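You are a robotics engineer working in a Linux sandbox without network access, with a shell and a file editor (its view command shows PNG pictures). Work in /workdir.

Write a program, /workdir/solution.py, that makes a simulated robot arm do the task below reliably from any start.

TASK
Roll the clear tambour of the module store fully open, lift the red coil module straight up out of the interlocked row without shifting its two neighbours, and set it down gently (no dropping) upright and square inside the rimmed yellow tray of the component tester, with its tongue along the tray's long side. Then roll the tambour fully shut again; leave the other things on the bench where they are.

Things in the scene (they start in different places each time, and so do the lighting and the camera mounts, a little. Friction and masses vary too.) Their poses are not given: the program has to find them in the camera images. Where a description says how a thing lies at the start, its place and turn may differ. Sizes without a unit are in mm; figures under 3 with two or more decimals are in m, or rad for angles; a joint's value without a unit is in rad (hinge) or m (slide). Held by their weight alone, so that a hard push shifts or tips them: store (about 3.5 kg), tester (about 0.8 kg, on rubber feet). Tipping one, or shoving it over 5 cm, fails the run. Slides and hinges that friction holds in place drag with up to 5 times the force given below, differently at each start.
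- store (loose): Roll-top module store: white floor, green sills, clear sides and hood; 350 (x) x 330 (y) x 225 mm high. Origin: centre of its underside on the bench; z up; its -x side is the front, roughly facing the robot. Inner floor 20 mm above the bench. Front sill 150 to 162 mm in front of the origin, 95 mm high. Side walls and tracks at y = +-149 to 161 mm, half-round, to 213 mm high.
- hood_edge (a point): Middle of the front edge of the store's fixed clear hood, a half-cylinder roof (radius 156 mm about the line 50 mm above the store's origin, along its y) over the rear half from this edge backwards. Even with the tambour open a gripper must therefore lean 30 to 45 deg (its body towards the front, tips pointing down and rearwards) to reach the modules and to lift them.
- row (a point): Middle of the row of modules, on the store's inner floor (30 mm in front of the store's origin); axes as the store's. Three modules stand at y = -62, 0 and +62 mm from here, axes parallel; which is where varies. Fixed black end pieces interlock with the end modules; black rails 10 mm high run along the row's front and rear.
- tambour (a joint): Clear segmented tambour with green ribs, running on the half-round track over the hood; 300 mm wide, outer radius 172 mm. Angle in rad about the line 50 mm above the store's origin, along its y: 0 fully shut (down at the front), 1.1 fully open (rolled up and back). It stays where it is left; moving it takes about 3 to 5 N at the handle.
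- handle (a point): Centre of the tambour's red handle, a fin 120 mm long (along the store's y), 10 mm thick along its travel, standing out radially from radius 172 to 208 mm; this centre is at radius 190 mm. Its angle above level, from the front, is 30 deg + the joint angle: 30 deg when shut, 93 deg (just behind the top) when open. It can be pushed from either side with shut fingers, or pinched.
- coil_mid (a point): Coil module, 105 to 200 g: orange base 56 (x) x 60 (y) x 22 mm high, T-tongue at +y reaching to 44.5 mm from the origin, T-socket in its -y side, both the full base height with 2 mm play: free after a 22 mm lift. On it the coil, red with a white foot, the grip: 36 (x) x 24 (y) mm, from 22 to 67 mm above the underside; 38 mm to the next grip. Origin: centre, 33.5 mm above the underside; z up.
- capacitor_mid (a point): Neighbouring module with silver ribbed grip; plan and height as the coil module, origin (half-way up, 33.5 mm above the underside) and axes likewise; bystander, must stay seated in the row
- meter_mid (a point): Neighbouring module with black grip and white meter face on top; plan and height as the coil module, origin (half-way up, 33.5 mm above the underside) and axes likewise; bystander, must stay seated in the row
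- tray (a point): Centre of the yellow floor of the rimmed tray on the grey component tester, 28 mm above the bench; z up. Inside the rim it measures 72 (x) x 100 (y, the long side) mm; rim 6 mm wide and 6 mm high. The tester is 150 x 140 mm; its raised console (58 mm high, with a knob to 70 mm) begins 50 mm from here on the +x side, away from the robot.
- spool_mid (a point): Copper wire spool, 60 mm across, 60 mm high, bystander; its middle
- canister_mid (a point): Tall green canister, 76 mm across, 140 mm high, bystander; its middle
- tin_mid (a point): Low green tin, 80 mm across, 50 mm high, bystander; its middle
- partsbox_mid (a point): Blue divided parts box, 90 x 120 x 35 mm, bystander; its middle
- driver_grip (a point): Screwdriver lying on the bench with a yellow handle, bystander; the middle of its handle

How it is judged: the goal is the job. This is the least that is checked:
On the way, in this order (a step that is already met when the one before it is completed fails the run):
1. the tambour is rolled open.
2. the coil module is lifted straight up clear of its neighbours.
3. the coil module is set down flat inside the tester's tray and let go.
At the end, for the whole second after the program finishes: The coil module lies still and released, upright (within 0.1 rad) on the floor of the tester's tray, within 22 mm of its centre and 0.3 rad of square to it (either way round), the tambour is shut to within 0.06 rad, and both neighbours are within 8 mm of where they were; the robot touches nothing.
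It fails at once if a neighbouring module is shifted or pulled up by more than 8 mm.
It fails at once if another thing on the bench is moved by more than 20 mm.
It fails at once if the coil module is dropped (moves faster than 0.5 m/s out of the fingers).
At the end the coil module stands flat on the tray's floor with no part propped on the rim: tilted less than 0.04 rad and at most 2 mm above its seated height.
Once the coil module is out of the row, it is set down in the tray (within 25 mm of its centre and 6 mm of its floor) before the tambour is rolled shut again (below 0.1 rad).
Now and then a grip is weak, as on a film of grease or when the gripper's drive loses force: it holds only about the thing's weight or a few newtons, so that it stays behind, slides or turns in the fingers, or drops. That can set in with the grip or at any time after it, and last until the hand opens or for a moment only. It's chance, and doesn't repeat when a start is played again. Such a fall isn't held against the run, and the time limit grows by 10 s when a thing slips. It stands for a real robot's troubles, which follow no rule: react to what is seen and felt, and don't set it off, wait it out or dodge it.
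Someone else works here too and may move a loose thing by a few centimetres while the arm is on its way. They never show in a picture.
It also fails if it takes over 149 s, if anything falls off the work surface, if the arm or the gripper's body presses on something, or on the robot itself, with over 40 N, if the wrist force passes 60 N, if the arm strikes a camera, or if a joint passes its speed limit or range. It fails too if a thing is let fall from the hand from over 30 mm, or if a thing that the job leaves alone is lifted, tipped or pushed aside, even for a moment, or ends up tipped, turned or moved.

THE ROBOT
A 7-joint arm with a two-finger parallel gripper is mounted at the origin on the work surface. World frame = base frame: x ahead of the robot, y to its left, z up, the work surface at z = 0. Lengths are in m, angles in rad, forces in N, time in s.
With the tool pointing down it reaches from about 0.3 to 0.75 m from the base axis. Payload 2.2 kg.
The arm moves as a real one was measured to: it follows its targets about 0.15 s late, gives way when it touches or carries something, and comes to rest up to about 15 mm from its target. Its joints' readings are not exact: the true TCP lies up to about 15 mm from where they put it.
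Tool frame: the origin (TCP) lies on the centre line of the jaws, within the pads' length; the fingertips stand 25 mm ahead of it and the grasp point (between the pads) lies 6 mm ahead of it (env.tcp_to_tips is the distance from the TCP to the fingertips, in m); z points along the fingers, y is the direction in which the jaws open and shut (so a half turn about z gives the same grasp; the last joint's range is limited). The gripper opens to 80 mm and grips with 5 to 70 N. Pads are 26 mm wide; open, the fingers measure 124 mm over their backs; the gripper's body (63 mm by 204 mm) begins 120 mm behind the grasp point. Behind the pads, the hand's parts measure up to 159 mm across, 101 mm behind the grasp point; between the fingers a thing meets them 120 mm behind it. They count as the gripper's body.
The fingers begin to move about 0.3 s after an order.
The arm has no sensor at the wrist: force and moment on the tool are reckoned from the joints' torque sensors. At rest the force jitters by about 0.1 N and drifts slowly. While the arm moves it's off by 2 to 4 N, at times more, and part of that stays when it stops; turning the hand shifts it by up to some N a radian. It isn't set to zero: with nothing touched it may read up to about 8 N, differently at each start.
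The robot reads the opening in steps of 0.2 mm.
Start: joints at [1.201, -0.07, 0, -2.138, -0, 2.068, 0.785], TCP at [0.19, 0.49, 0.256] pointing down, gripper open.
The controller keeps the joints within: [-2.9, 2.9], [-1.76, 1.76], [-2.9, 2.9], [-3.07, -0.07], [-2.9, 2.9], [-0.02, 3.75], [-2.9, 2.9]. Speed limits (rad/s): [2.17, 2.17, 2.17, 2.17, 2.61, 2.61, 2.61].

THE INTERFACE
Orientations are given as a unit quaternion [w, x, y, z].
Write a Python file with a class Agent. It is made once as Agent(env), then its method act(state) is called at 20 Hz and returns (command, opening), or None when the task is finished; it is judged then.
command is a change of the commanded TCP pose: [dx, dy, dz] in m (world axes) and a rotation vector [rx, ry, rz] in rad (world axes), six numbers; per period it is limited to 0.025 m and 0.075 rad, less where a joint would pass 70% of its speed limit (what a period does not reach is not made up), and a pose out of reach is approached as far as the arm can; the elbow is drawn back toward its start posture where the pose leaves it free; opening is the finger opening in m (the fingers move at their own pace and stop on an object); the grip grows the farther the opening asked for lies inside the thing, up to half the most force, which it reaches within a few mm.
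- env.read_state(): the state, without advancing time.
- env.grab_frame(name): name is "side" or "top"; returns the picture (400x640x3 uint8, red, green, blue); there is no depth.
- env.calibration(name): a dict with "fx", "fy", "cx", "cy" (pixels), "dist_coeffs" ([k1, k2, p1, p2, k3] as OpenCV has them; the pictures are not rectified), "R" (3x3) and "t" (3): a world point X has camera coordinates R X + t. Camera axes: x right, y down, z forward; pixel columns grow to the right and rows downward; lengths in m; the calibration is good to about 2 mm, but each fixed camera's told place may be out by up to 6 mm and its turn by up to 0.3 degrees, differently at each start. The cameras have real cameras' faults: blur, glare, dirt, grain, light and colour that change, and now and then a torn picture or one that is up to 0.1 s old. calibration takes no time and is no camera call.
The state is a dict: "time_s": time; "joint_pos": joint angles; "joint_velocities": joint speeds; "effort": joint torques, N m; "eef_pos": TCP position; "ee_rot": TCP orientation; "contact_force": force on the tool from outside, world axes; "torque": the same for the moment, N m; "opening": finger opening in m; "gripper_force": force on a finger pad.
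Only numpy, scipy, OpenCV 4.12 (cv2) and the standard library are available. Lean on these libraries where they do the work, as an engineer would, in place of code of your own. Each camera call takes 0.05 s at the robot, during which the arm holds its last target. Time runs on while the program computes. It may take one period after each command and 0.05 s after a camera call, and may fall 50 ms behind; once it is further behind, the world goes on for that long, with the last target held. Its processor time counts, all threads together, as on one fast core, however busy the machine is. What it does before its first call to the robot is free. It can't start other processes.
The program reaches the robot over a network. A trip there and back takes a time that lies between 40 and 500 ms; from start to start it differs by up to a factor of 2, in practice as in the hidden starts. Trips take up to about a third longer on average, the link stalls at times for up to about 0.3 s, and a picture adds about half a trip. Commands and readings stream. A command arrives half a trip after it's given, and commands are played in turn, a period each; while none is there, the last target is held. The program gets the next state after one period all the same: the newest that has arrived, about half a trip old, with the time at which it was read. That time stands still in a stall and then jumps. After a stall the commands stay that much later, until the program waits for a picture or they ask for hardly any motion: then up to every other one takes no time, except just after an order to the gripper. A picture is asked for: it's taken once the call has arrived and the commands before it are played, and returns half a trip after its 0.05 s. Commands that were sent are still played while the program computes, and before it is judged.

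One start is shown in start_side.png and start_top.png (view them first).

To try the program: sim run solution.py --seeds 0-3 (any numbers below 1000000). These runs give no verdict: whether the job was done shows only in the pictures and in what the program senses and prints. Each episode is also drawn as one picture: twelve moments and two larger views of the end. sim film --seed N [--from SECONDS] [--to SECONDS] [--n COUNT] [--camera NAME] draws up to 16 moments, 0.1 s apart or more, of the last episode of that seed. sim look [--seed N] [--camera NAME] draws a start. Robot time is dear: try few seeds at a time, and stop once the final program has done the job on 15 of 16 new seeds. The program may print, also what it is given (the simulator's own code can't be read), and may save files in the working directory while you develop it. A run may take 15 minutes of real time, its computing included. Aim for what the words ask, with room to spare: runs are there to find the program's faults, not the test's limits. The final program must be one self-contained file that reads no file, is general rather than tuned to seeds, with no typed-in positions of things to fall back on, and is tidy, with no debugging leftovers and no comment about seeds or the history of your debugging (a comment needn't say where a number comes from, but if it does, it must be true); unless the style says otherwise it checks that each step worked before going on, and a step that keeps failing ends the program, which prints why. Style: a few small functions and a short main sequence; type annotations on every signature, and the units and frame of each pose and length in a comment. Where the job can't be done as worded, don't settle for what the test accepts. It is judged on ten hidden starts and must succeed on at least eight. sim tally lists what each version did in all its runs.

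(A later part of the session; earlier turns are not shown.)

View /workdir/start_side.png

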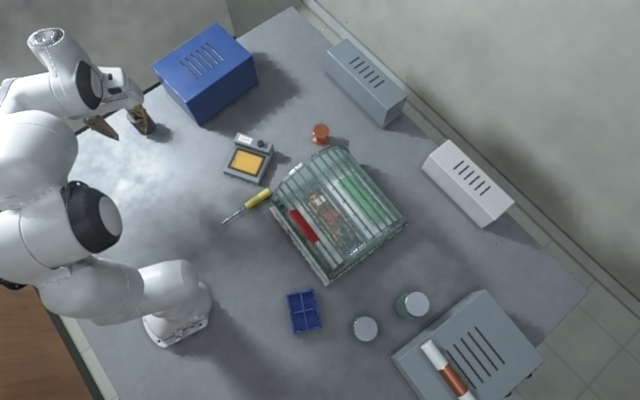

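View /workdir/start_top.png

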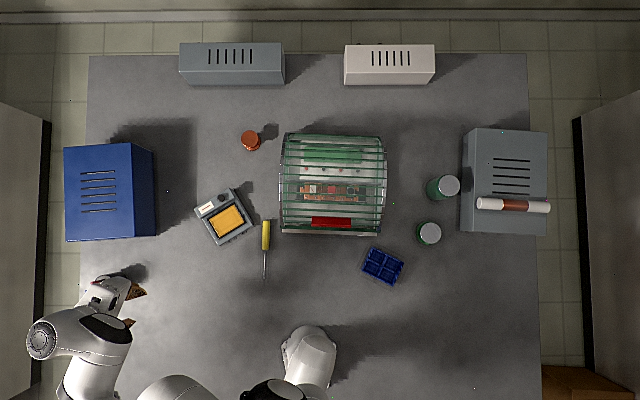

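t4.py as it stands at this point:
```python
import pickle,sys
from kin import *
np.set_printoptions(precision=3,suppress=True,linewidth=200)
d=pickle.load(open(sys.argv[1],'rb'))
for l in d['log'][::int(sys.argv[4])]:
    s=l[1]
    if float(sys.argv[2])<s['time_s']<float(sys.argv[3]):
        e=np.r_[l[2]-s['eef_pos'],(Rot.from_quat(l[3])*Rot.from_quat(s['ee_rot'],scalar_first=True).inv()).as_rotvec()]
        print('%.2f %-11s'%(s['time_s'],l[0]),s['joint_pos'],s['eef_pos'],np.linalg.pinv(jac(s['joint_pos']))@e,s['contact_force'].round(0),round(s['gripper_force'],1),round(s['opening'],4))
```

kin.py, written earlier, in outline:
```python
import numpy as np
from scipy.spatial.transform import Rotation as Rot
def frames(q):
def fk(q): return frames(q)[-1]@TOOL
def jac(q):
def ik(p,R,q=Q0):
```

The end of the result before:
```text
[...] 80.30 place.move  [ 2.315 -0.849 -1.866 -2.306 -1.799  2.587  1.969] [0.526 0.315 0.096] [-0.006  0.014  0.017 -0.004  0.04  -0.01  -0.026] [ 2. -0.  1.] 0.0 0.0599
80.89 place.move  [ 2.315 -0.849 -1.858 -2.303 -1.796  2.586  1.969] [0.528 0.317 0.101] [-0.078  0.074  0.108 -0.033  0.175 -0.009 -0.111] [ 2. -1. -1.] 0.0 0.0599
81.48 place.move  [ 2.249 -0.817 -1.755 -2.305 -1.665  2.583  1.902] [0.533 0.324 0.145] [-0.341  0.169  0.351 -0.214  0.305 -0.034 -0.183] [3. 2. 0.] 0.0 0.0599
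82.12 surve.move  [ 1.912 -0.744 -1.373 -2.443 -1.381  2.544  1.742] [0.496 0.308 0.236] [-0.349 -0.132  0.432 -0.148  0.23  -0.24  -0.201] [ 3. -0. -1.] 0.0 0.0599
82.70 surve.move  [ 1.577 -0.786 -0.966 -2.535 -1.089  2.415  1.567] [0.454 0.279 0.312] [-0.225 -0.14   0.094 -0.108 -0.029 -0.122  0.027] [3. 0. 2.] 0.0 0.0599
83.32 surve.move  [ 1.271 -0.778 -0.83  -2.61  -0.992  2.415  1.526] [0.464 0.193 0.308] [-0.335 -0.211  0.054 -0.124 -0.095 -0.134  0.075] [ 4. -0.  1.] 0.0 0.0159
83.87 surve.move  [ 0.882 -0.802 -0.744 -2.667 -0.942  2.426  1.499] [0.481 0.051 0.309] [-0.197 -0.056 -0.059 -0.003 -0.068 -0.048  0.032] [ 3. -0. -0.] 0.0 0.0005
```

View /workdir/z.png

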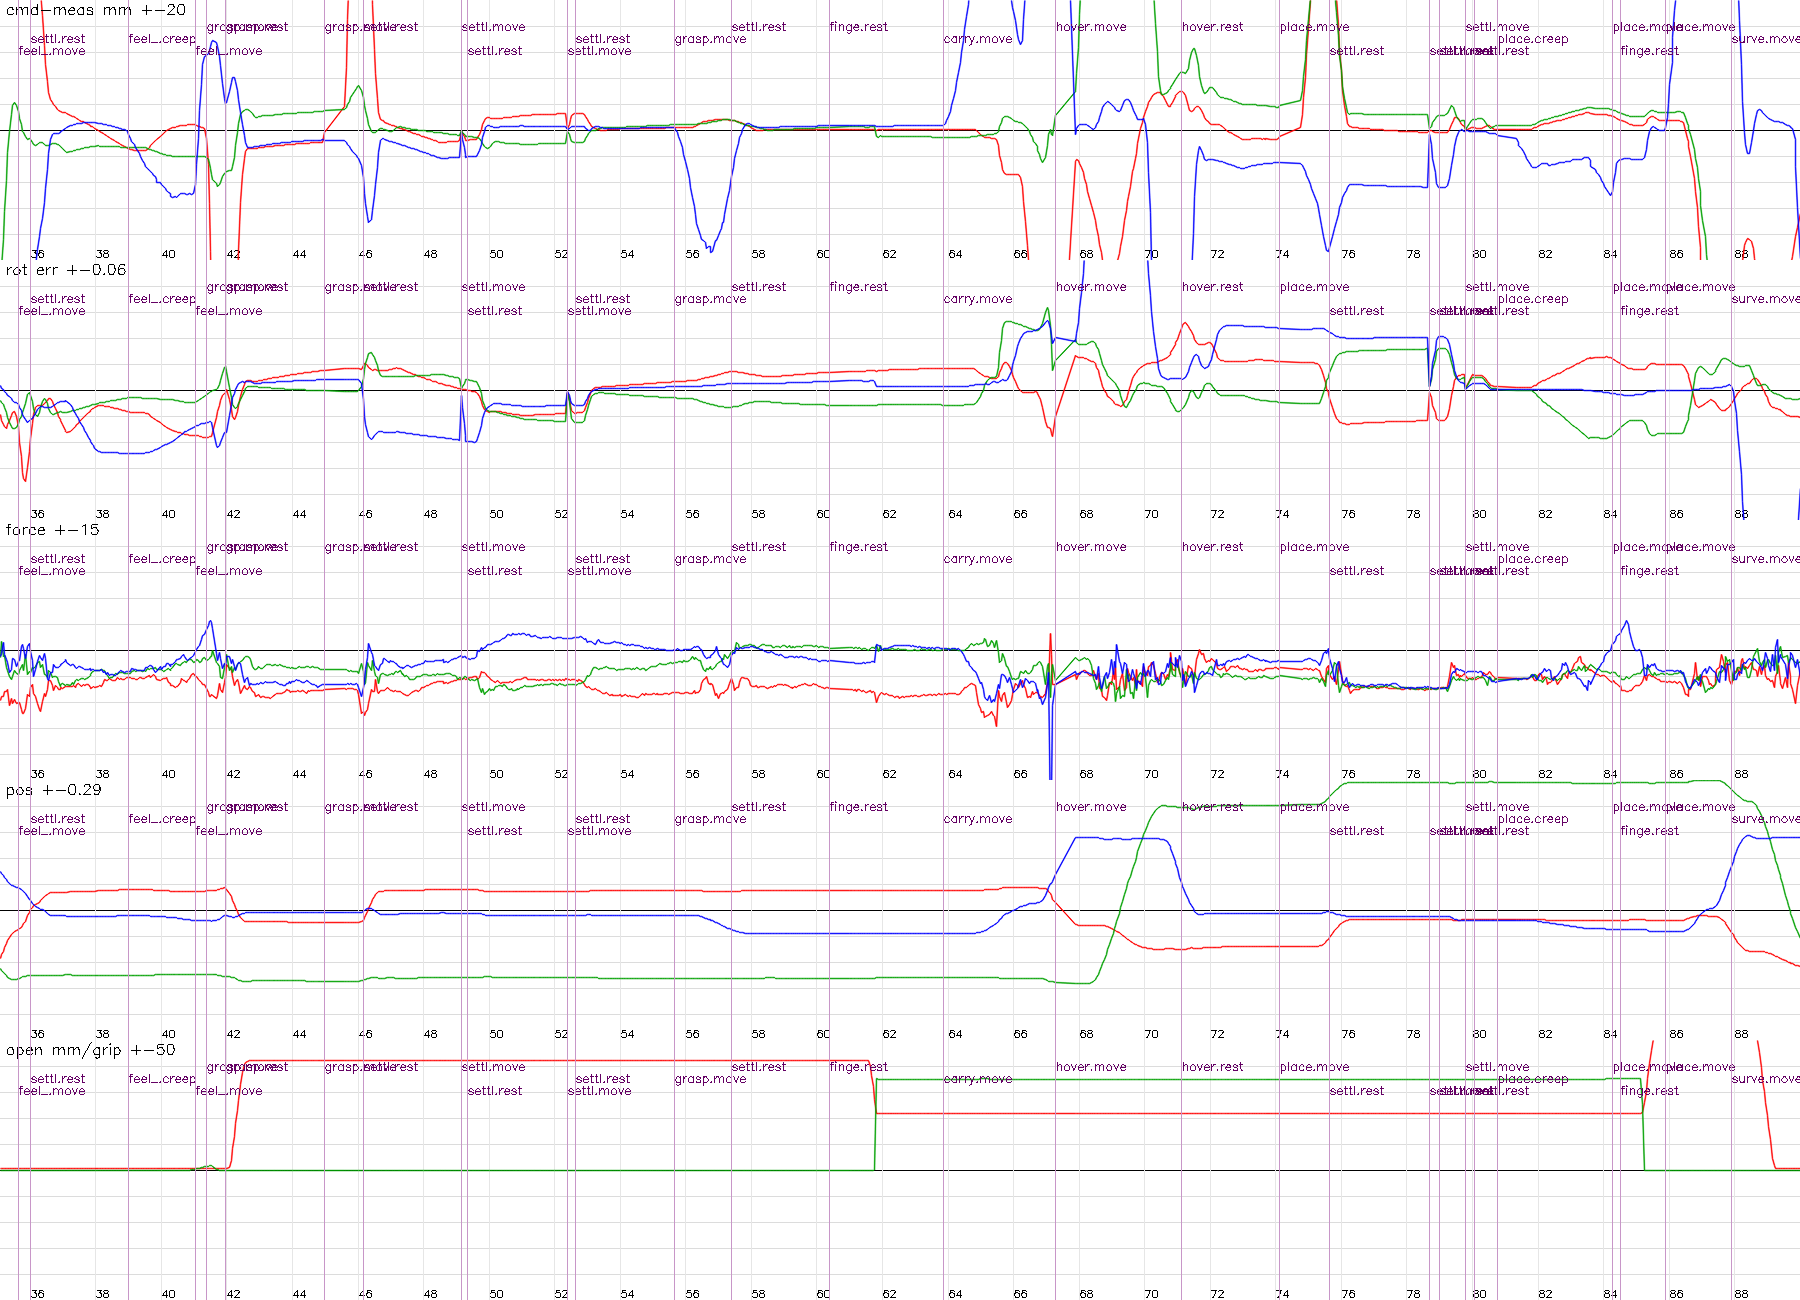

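```bash
cd /workdir; python3 t4.py $(ls data/e* | head -1) 3 19 12 | cut -c1-100; python3 t4.py data/r213822328.pkl 33 90 20 | cut -c1-100; python3 -c "
import pickle,glob,numpy as np
for f in glob.glob('data/[er]*'):
    q=np.array([l[1]['joint_pos'] for l in pickle.load(open(f,'rb'))['log']]);print(f,q.min(0).round(3),q.max(0).round(3))"
```

```text
3.42 a           [ 0.819 -0.169 -0.197 -2.441 -0.143  2.748  0.883] [0.475 0.341 0.257] [-0.049  0.0
4.04 a           [ 0.748 -0.117 -0.201 -2.441 -0.143  2.882  0.912] [0.517 0.319 0.255] [-0.004  0.0
5.93 b           [ 0.708 -0.116 -0.161 -2.441 -0.143  2.882  0.914] [0.517 0.32  0.256] [-0.009  0.1
6.53 b           [ 0.677  0.057 -0.14  -2.494 -0.155  3.094  0.943] [0.516 0.319 0.17 ] [ 0.009  0.1
7.11 b           [ 0.702  0.268 -0.177 -2.492 -0.189  3.313  0.987] [0.517 0.32  0.093] [ 0.012  0.0
7.73 b           [ 0.705  0.268 -0.177 -2.487 -0.166  3.313  0.987] [0.52  0.32  0.095] [ 0.02   0.0
8.32 b           [ 0.713  0.268 -0.176 -2.486 -0.12   3.324  0.977] [0.523 0.322 0.099] [ 0.002  0.0
8.92 b           [ 0.713  0.268 -0.168 -2.486 -0.097  3.325  0.945] [0.522 0.324 0.099] [-0.007  0.0
10.81 b           [ 0.711  0.268 -0.159 -2.486 -0.069  3.325  0.911] [0.522 0.325 0.099] [-0.012  0.
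11.41 b           [ 0.708  0.268 -0.154 -2.486 -0.058  3.325  0.901] [0.522 0.325 0.099] [-0.012  0.
13.32 touch       [ 0.703  0.268 -0.144 -2.486 -0.036  3.325  0.882] [0.522 0.325 0.099] [-0.017  0.
13.93 touch       [ 0.696  0.284 -0.136 -2.486 -0.03   3.34   0.876] [0.521 0.325 0.093] [-0.018  0.
14.53 touch       [ 0.685  0.309 -0.124 -2.485 -0.021  3.364  0.87 ] [0.52  0.324 0.083] [-0.015  0.
15.13 touch       [ 0.676  0.336 -0.113 -2.479 -0.015  3.386  0.864] [0.52  0.324 0.074] [-0.013  0.
15.70 touch       [ 0.669  0.362 -0.104 -2.474 -0.009  3.406  0.86 ] [0.52  0.324 0.065] [-0.011  0.
16.32 touch       [ 0.661  0.38  -0.096 -2.471 -0.005  3.428  0.856] [0.521 0.325 0.06 ] [-0.01   0.
16.91 touch       [ 0.656  0.39  -0.09  -2.471 -0.002  3.448  0.853] [0.522 0.326 0.059] [-0.007  0.
17.50 up          [ 0.654  0.391 -0.087 -2.471  0.002  3.452  0.85 ] [0.522 0.326 0.059] [ 0.006 -0.
18.13 up          [ 0.653  0.355 -0.086 -2.463  0.015  3.436  0.835] [0.532 0.331 0.081] [ 0.071 -0.
18.73 up          [ 0.916  0.007 -0.37  -2.462 -0.122  3.08   0.914] [0.53  0.332 0.215] [-0.007 -0.
33.43 surve.rest  [ 0.006 -0.661 -0.043 -2.931  0.125  2.782  0.548] [ 0.436 -0.007  0.242] [ 0.005 
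34.93 grasp.move  [ 0.035 -0.576 -0.113 -2.901  0.128  2.869  0.499] [ 0.457 -0.022  0.239] [ 0.118 
35.98 feel_.move  [ 0.482  0.018 -0.5   -2.488  0.896  3.009 -0.202] [ 0.583 -0.051  0.169] [ 0.004 
36.92 settl.rest  [ 0.281  0.225 -0.278 -2.311  1.073  3.009 -0.328] [ 0.627 -0.049  0.131] [-0.003 
37.92 settl.rest  [ 0.134  0.225 -0.131 -2.31   1.032  3.029 -0.328] [ 0.63  -0.049  0.13 ] [ 0.011 
38.98 settl.rest  [ 0.014  0.225 -0.013 -2.31   0.973  3.044 -0.29 ] [ 0.633 -0.049  0.131] [ 0.016 
39.97 feel_.creep [-0.085  0.225  0.087 -2.32   0.945  3.062 -0.27 ] [ 0.631 -0.048  0.129] [ 0.002 
40.98 feel_.creep [-0.186  0.244  0.195 -2.324  0.943  3.092 -0.27 ] [ 0.629 -0.048  0.121] [-0.004 
41.95 grasp.rest  [-0.246  0.235  0.244 -2.329  0.838  3.111 -0.193] [ 0.636 -0.053  0.132] [-0.161 
42.98 grasp.rest  [-0.312  0.056  0.325 -2.518  1.134  3.111 -0.434] [ 0.561 -0.061  0.139] [-0.002 
43.93 grasp.rest  [-0.24   0.056  0.253 -2.518  1.14   3.111 -0.438] [ 0.561 -0.062  0.138] [-0.003 
44.97 grasp.move  [-0.184  0.056  0.198 -2.518  1.144  3.111 -0.441] [ 0.561 -0.062  0.138] [-0.003 
46.53 settl.rest  [-0.116  0.18   0.117 -2.364  0.924  3.091 -0.26 ] [ 0.623 -0.055  0.141] [ 0.024 
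47.53 settl.rest  [-0.14   0.213  0.135 -2.338  0.867  3.091 -0.212] [ 0.631 -0.056  0.136] [ 0.015 
48.54 settl.rest  [-0.198  0.213  0.189 -2.338  0.83   3.091 -0.184] [ 0.633 -0.055  0.137] [ 0.019 
49.55 settl.rest  [-0.246  0.213  0.233 -2.343  0.794  3.091 -0.157] [ 0.633 -0.054  0.137] [ 0.021 
50.55 settl.rest  [-0.271  0.215  0.253 -2.354  0.732  3.091 -0.082] [ 0.629 -0.053  0.133] [ 0.001 
51.52 settl.rest  [-0.314  0.215  0.291 -2.36   0.69   3.094 -0.048] [ 0.629 -0.053  0.133] [ 0.001 
52.52 settl.move  [-0.352  0.216  0.325 -2.365  0.649  3.099 -0.016] [ 0.629 -0.053  0.132] [-0.    
53.51 settl.rest  [-0.386  0.225  0.358 -2.371  0.602  3.132  0.023] [ 0.631 -0.056  0.133] [-0.007 
54.54 settl.rest  [-0.426  0.226  0.39  -2.378  0.541  3.137  0.073] [ 0.631 -0.056  0.133] [-0.014 
55.52 settl.rest  [-0.457  0.228  0.414 -2.384  0.487  3.141  0.117] [ 0.631 -0.056  0.133] [-0.02  
56.55 grasp.move  [-0.486  0.241  0.436 -2.39   0.436  3.156  0.156] [ 0.63  -0.056  0.127] [-0.039 
57.55 settl.rest  [-0.507  0.328  0.447 -2.391  0.337  3.236  0.218] [ 0.63  -0.057  0.096] [-0.041 
58.55 settl.rest  [-0.522  0.342  0.446 -2.394  0.237  3.249  0.302] [ 0.631 -0.055  0.093] [-0.038 
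59.53 settl.rest  [-0.525  0.342  0.436 -2.397  0.161  3.249  0.368] [ 0.631 -0.056  0.092] [-0.043 
61.12 finge.rest  [-0.528  0.342  0.425 -2.398  0.087  3.249  0.432] [ 0.631 -0.056  0.092] [-0.048 
62.12 finge.rest  [-0.528  0.342  0.423 -2.4    0.062  3.251  0.453] [ 0.631 -0.054  0.092] [-0.049 
63.12 finge.rest  [-0.529  0.342  0.418 -2.4    0.032  3.251  0.478] [ 0.631 -0.054  0.092] [-0.051 
64.12 carry.move  [-0.529  0.342  0.415 -2.4    0.011  3.251  0.497] [ 0.631 -0.054  0.092] [-0.06  
65.12 carry.move  [-0.56   0.334  0.442 -2.403 -0.006  3.251  0.51 ] [ 0.632 -0.055  0.098] [-0.133 
66.12 carry.move  [-0.715  0.235  0.605 -2.408  0.025  3.178  0.514] [ 0.638 -0.057  0.148] [-0.135 
67.12 carry.move  [-0.871  0.055  0.801 -2.411  0.499  3.017  0.154] [ 0.624 -0.064  0.202] [-0.176 
68.68 hover.move  [-0.582 -0.395  0.508 -2.515  0.652  2.657  0.081] [ 0.553 -0.031  0.303] [ 0.124 
69.66 hover.move  [-0.199 -0.426  0.562 -2.534  0.552  2.675  0.313] [0.514 0.193 0.303] [ 0.055  0.
70.68 hover.move  [-0.004 -0.239  0.588 -2.405  0.304  2.741  0.543] [0.502 0.328 0.296] [-0.017  0.
71.68 hover.rest  [ 0.293  0.142  0.187 -2.496 -0.549  3.184  1.216] [0.502 0.325 0.134] [-0.015  0.
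72.67 hover.rest  [ 0.387  0.142  0.11  -2.49  -0.47   3.184  1.176] [0.506 0.329 0.136] [-0.06   0.
73.68 hover.rest  [ 0.447  0.142  0.068 -2.494 -0.36   3.185  1.084] [0.507 0.33  0.136] [-0.073  0.
75.26 place.move  [ 0.489  0.142  0.041 -2.498 -0.273  3.188  1.013] [0.507 0.33  0.136] [-0.052  0.
76.26 settl.rest  [ 0.534  0.327  0.027 -2.263 -0.201  3.173  0.966] [0.566 0.38  0.129] [-0.052  0.
77.25 settl.rest  [ 0.552  0.328  0.015 -2.263 -0.161  3.173  0.933] [0.566 0.38  0.13 ] [-0.053  0.
78.26 settl.rest  [ 0.567  0.328  0.005 -2.263 -0.129  3.173  0.908] [0.567 0.38  0.13 ] [-0.054  0.
79.23 settl.rest  [ 0.576  0.328 -0.001 -2.263 -0.107  3.171  0.888] [0.567 0.379 0.13 ] [-0.054  0.
80.22 settl.rest  [ 0.571  0.344  0.009 -2.248 -0.079  3.152  0.84 ] [0.566 0.38  0.121] [-0.031  0.
81.79 place.creep [ 0.55   0.346  0.035 -2.245 -0.05   3.148  0.811] [0.566 0.381 0.121] [ 0.002  0.
82.80 place.creep [ 0.55   0.364  0.035 -2.241 -0.042  3.148  0.803] [0.565 0.38  0.111] [ 0.008  0.
83.79 place.creep [ 0.55   0.38   0.035 -2.236 -0.037  3.148  0.797] [0.564 0.379 0.102] [ 0.013  0.
84.80 finge.rest  [ 0.55   0.388  0.035 -2.235 -0.034  3.164  0.792] [0.565 0.38  0.101] [ 0.014  0.
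85.79 finge.rest  [ 0.55   0.396  0.035 -2.233 -0.029  3.164  0.79 ] [0.565 0.379 0.097] [ 0.014  0.
86.81 place.move  [ 0.55   0.37   0.036 -2.22  -0.025  3.159  0.787] [0.574 0.385 0.119] [ 0.001 -0.
87.78 place.move  [ 0.55   0.11   0.044 -2.295 -0.004  2.98   0.779] [0.551 0.373 0.216] [-0.007 -0.
88.81 surve.move  [ 0.538 -0.261  0.016 -2.457  0.008  2.746  0.778] [0.496 0.307 0.303] [-0.113 -0.
89.76 surve.move  [ 0.267 -0.633 -0.123 -2.747 -0.057  2.654  0.764] [0.468 0.078 0.306] [-0.121 -0.
data/e1799213208626017866.pkl [-2.332 -1.76  -2.578 -3.063 -0.65   1.434 -1.044] [ 1.201  0.923  2.593 -0.482  0.493  3.193  1.815]
data/r213821231.pkl [-0.428 -0.849 -2.448 -2.823 -1.799  1.983  0.441] [ 2.862  0.419  0.299 -1.867  0.372  3.227  1.969]
data/r213822328.pkl [-0.871 -0.874 -0.508 -2.953 -0.549  1.985 -0.442] [ 1.201  0.396  0.801 -2.04   1.146  3.251  1.216]
data/e1799213194422752728.pkl [-0.235 -0.343 -0.372 -2.783 -0.217  2.068  0.785] [ 1.201  0.391  0.027 -2.051  0.03   3.453  0.987]
```

```bash
cd /workdir; cat > t5.py <<'E'
import pickle,sys,glob
from kin import *
np.set_printoptions(precision=3,suppress=True,linewidth=200)
X=[];Y=[];rows=[]
for f in sorted(glob.glob('data/r*'))+sorted(glob.glob('data/e*'))[:1]:
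    log=pickle.load(open(f,'rb'))['log']
    t=np.array([l[1]['time_s'] for l in log]);q=np.array([l[1]['joint_pos'] for l in log])
    for i in range(0,len(t)-10,10):
        j=i+10
        if t[j]-t[i]<.3 or t[j]-t[i]>2 or t[i]<2: continue
        qm=(q[i]+q[j])/2;J=jac(qm);n=np.linalg.svd(J)[2][-1];v=(q[j]-q[i])/(t[j]-t[i])
        if np.linalg.norm(J@v)<.02 : X.append(n*(Q0-qm));Y.append(n@v);rows.append((t[i],qm,n,v))
X=np.array(X);Y=np.array(Y);w=np.linalg.lstsq(X,Y,rcond=None)[0];print(len(Y),w,Y.std(),(Y-X@w).std())
for r,y,x in list(zip(rows,Y,X))[::5]: print('%.1f'%r[0],r[1].round(2),r[2].round(2),'%.3f %.3f'%(y,x@w))
E
python3 t5.py
```

```text
241 [-0.003  0.42   0.546  2.186  0.402  0.019  0.126] 0.09403100379184004 0.030053315769227047
6.5 [-0.05 -0.44 -0.17 -2.81 -0.32  2.91  1.07] [ 0.4  -0.02 -0.51  0.03 -0.62 -0.06  0.44] -0.073 -0.095
11.7 [-0.11  0.13 -0.08 -2.12 -0.03  2.82  0.85] [ 0.68  0.01 -0.68 -0.    0.23  0.   -0.16] -0.030 -0.030
19.3 [-0.34 -0.14  0.15 -2.79 -0.1   3.21  0.9 ] [ 0.15  0.01 -0.32  0.01 -0.74 -0.01  0.57] -0.002 0.007
26.8 [-0.22  0.08  0.02 -2.19 -0.07  2.84  0.89] [ 0.7  -0.   -0.69 -0.    0.14  0.   -0.1 ] 0.006 0.010
29.3 [-0.21  0.1   0.01 -2.15 -0.06  2.83  0.88] [ 0.69 -0.   -0.69 -0.    0.18  0.   -0.13] 0.003 0.009
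37.4 [-0.09  0.33 -0.06 -2.21 -0.54  3.09  1.41] [-0.46  0.01  0.41  0.07 -0.62 -0.08  0.48] -0.153 -0.146
39.9 [ 0.03  0.35 -0.17 -2.23 -0.35  3.13  1.26] [-0.35 -0.01  0.26  0.05 -0.7  -0.04  0.57] -0.098 -0.093
46.1 [ 0.09  0.34 -0.2  -2.23 -0.17  3.11  1.09] [-0.37 -0.02  0.28  0.03 -0.69 -0.02  0.55] -0.001 -0.028
51.1 [ 0.09  0.42 -0.2  -2.23 -0.11  3.2   1.04] [-0.18 -0.01  0.07  0.02 -0.75 -0.01  0.63] -0.014 -0.040
61.0 [ 1.19 -0.06 -0.59 -2.71  0.37  3.23  0.44] [ 0.25 -0.03 -0.39 -0.05 -0.69  0.02  0.55] 0.021 -0.062
64.7 [ 2.48 -0.05 -1.94 -2.65  0.08  3.23  0.66] [-0.26 -0.02  0.1  -0.01 -0.75  0.    0.6 ] 0.025 0.129
67.7 [ 2.81 -0.1  -2.42 -2.55 -0.74  3.23  1.34] [-0.32 -0.06  0.22  0.1  -0.7  -0.06  0.58] 0.200 0.137
70.6 [ 2.44 -0.52 -2.02 -2.32 -1.51  2.83  1.89] [-0.44 -0.46  0.52  0.01 -0.33 -0.45  0.05] 0.277 0.290
73.7 [ 2.32 -0.71 -1.86 -2.31 -1.64  2.67  1.91] [ 0.28  0.61 -0.39  0.02  0.3   0.56  0.06] -0.037 -0.045
76.9 [ 2.31 -0.78 -1.85 -2.31 -1.72  2.62  1.94] [ 0.27  0.62 -0.37  0.03  0.26  0.57  0.12] -0.036 -0.020
79.4 [ 2.31 -0.84 -1.87 -2.31 -1.8   2.59  1.97] [ 0.27  0.63 -0.36  0.05  0.21  0.57  0.18] -0.019 -0.021
86.4 [ 0.15 -0.44 -0.38 -2.75 -0.57  2.85  1.3 ] [ 0.48 -0.07 -0.53  0.05 -0.56 -0.12  0.4 ] -0.243 -0.202
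94.1 [-0.14  0.29 -0.06 -1.91  0.02  2.75  0.79] [ 0.61  0.01 -0.63  0.    0.39 -0.   -0.27] -0.018 -0.028
101.6 [-0.18 -0.15 -0.01 -2.71  0.    3.14  0.79] [-0.4   0.    0.52  0.    0.6  -0.   -0.46] 0.002 0.004
104.1 [-0.19 -0.15 -0.   -2.74  0.    3.17  0.79] [ 0.3  -0.   -0.44 -0.   -0.67  0.    0.52] -0.002 -0.003
8.5 [ 0.31 -0.01 -0.29 -2.27  0.09  2.8   0.64] [-0.71  0.    0.71  0.    0.01 -0.   -0.01] 0.141 0.114
11.5 [ 0.13 -0.01 -0.11 -2.26  0.12  2.8   0.61] [-0.71  0.    0.71  0.    0.01 -0.   -0.01] 0.047 0.044
14.0 [ 0.07 -0.   -0.06 -2.26  0.12  2.8   0.6 ] [-0.71  0.    0.71  0.    0.01 -0.   -0.  ] 0.019 0.024
20.9 [ 0.2  -0.31 -0.19 -2.91  0.21  3.13  0.47] [ 0.18 -0.02 -0.36 -0.03 -0.74  0.02  0.54] -0.000 -0.005
27.9 [ 0.07 -0.06 -0.05 -2.33  0.16  2.81  0.54] [-0.7   0.    0.7   0.    0.1  -0.01 -0.07] 0.011 0.014
30.4 [ 0.05 -0.03 -0.03 -2.3   0.16  2.8   0.54] [-0.71  0.    0.71  0.    0.05 -0.   -0.04] 0.007 0.012
38.5 [ 0.04  0.23 -0.04 -2.31  0.99  3.04 -0.3 ] [ 0.64  0.02 -0.64  0.05  0.34 -0.11 -0.24] -0.162 -0.163
41.0 [-0.21  0.25  0.22 -2.32  0.94  3.1  -0.27] [-0.59  0.02  0.57 -0.07 -0.44  0.11  0.33] 0.134 0.110
44.5 [-0.2   0.06  0.21 -2.52  1.14  3.11 -0.44] [-0.7   0.    0.7  -0.02 -0.09  0.03  0.07] -0.069 -0.039
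48.5 [-0.21  0.21  0.2  -2.34  0.82  3.09 -0.18] [-0.6   0.01  0.57 -0.06 -0.43  0.09  0.33] 0.081 0.091
51.5 [-0.32  0.22  0.3  -2.36  0.68  3.09 -0.04] [-0.57  0.02  0.52 -0.06 -0.5   0.08  0.39] 0.075 0.058
54.5 [-0.43  0.23  0.4  -2.38  0.53  3.14  0.08] [-0.47  0.03  0.39 -0.07 -0.62  0.06  0.49] 0.083 0.054
58.0 [-0.52  0.34  0.45 -2.39  0.26  3.25  0.28] [-0.1   0.01 -0.03 -0.04 -0.76  0.02  0.64] 0.125 0.103
61.1 [-0.53  0.34  0.42 -2.4   0.08  3.25  0.43] [-0.08  0.01 -0.05 -0.01 -0.76  0.01  0.64] 0.020 0.057
63.6 [-0.53  0.34  0.42 -2.4   0.02  3.25  0.49] [-0.08  0.01 -0.06 -0.   -0.76  0.    0.64] 0.026 0.040
73.7 [ 0.47  0.14  0.06 -2.5  -0.32  3.19  1.05] [-0.44  0.01  0.32  0.04 -0.65 -0.03  0.53] -0.106 -0.077
77.7 [ 0.56  0.33  0.01 -2.26 -0.14  3.17  0.91] [-0.27  0.01  0.16  0.02 -0.73 -0.01  0.6 ] -0.040 -0.045
80.8 [ 0.55  0.35  0.03 -2.24 -0.05  3.15  0.81] [-0.3   0.01  0.2   0.01 -0.72 -0.01  0.59] -0.008 -0.020
83.8 [ 0.55  0.38  0.03 -2.24 -0.04  3.15  0.8 ] [-0.28  0.    0.17  0.01 -0.73 -0.    0.6 ] -0.005 -0.014
90.8 [ 0.13 -0.63 -0.18 -2.9  -0.08  2.78  0.71] [ 0.36 -0.03 -0.48  0.01 -0.66 -0.02  0.45] -0.003 -0.057
97.9 [ 0.05  0.14 -0.02 -2.1   0.11  2.77  0.62] [-0.68 -0.    0.68 -0.   -0.22  0.01  0.16] 0.016 0.025
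105.4 [ 0.15 -0.31 -0.14 -2.85  0.2   3.1   0.49] [ 0.25 -0.02 -0.41 -0.03 -0.71  0.02  0.52] 0.009 0.001
107.8 [ 0.19 -0.31 -0.18 -2.88  0.2   3.14  0.49] [ 0.17 -0.02 -0.35 -0.03 -0.74  0.02  0.55] 0.008 -0.001
10.6 [ 0.71  0.27 -0.16 -2.49 -0.07  3.33  0.91] [ 0.11  0.01 -0.26  0.01 -0.72 -0.    0.63] -0.008 -0.044
14.4 [ 0.68  0.31 -0.12 -2.48 -0.02  3.37  0.87] [ 0.19  0.01 -0.33  0.   -0.69  0.    0.62] -0.023 -0.033
16.9 [ 0.65  0.39 -0.09 -2.47 -0.    3.45  0.85] [ 0.28  0.01 -0.42  0.   -0.62  0.    0.6 ] -0.011 -0.028
23.9 [-0.02 -0.11 -0.17 -2.34 -0.1   2.81  0.89] [ 0.68 -0.01 -0.69  0.   -0.19 -0.01  0.14] -0.050 -0.074
31.7 [-0.22 -0.11  0.02 -2.74 -0.12  3.07  0.92] [-0.56 -0.    0.65 -0.01  0.41  0.01 -0.31] -0.000 0.009
50.6 [-0.17  0.22 -0.03 -2.34 -0.13  3.13  0.94] [-0.44  0.    0.35  0.02 -0.65 -0.01  0.52] -0.007 -0.027
```

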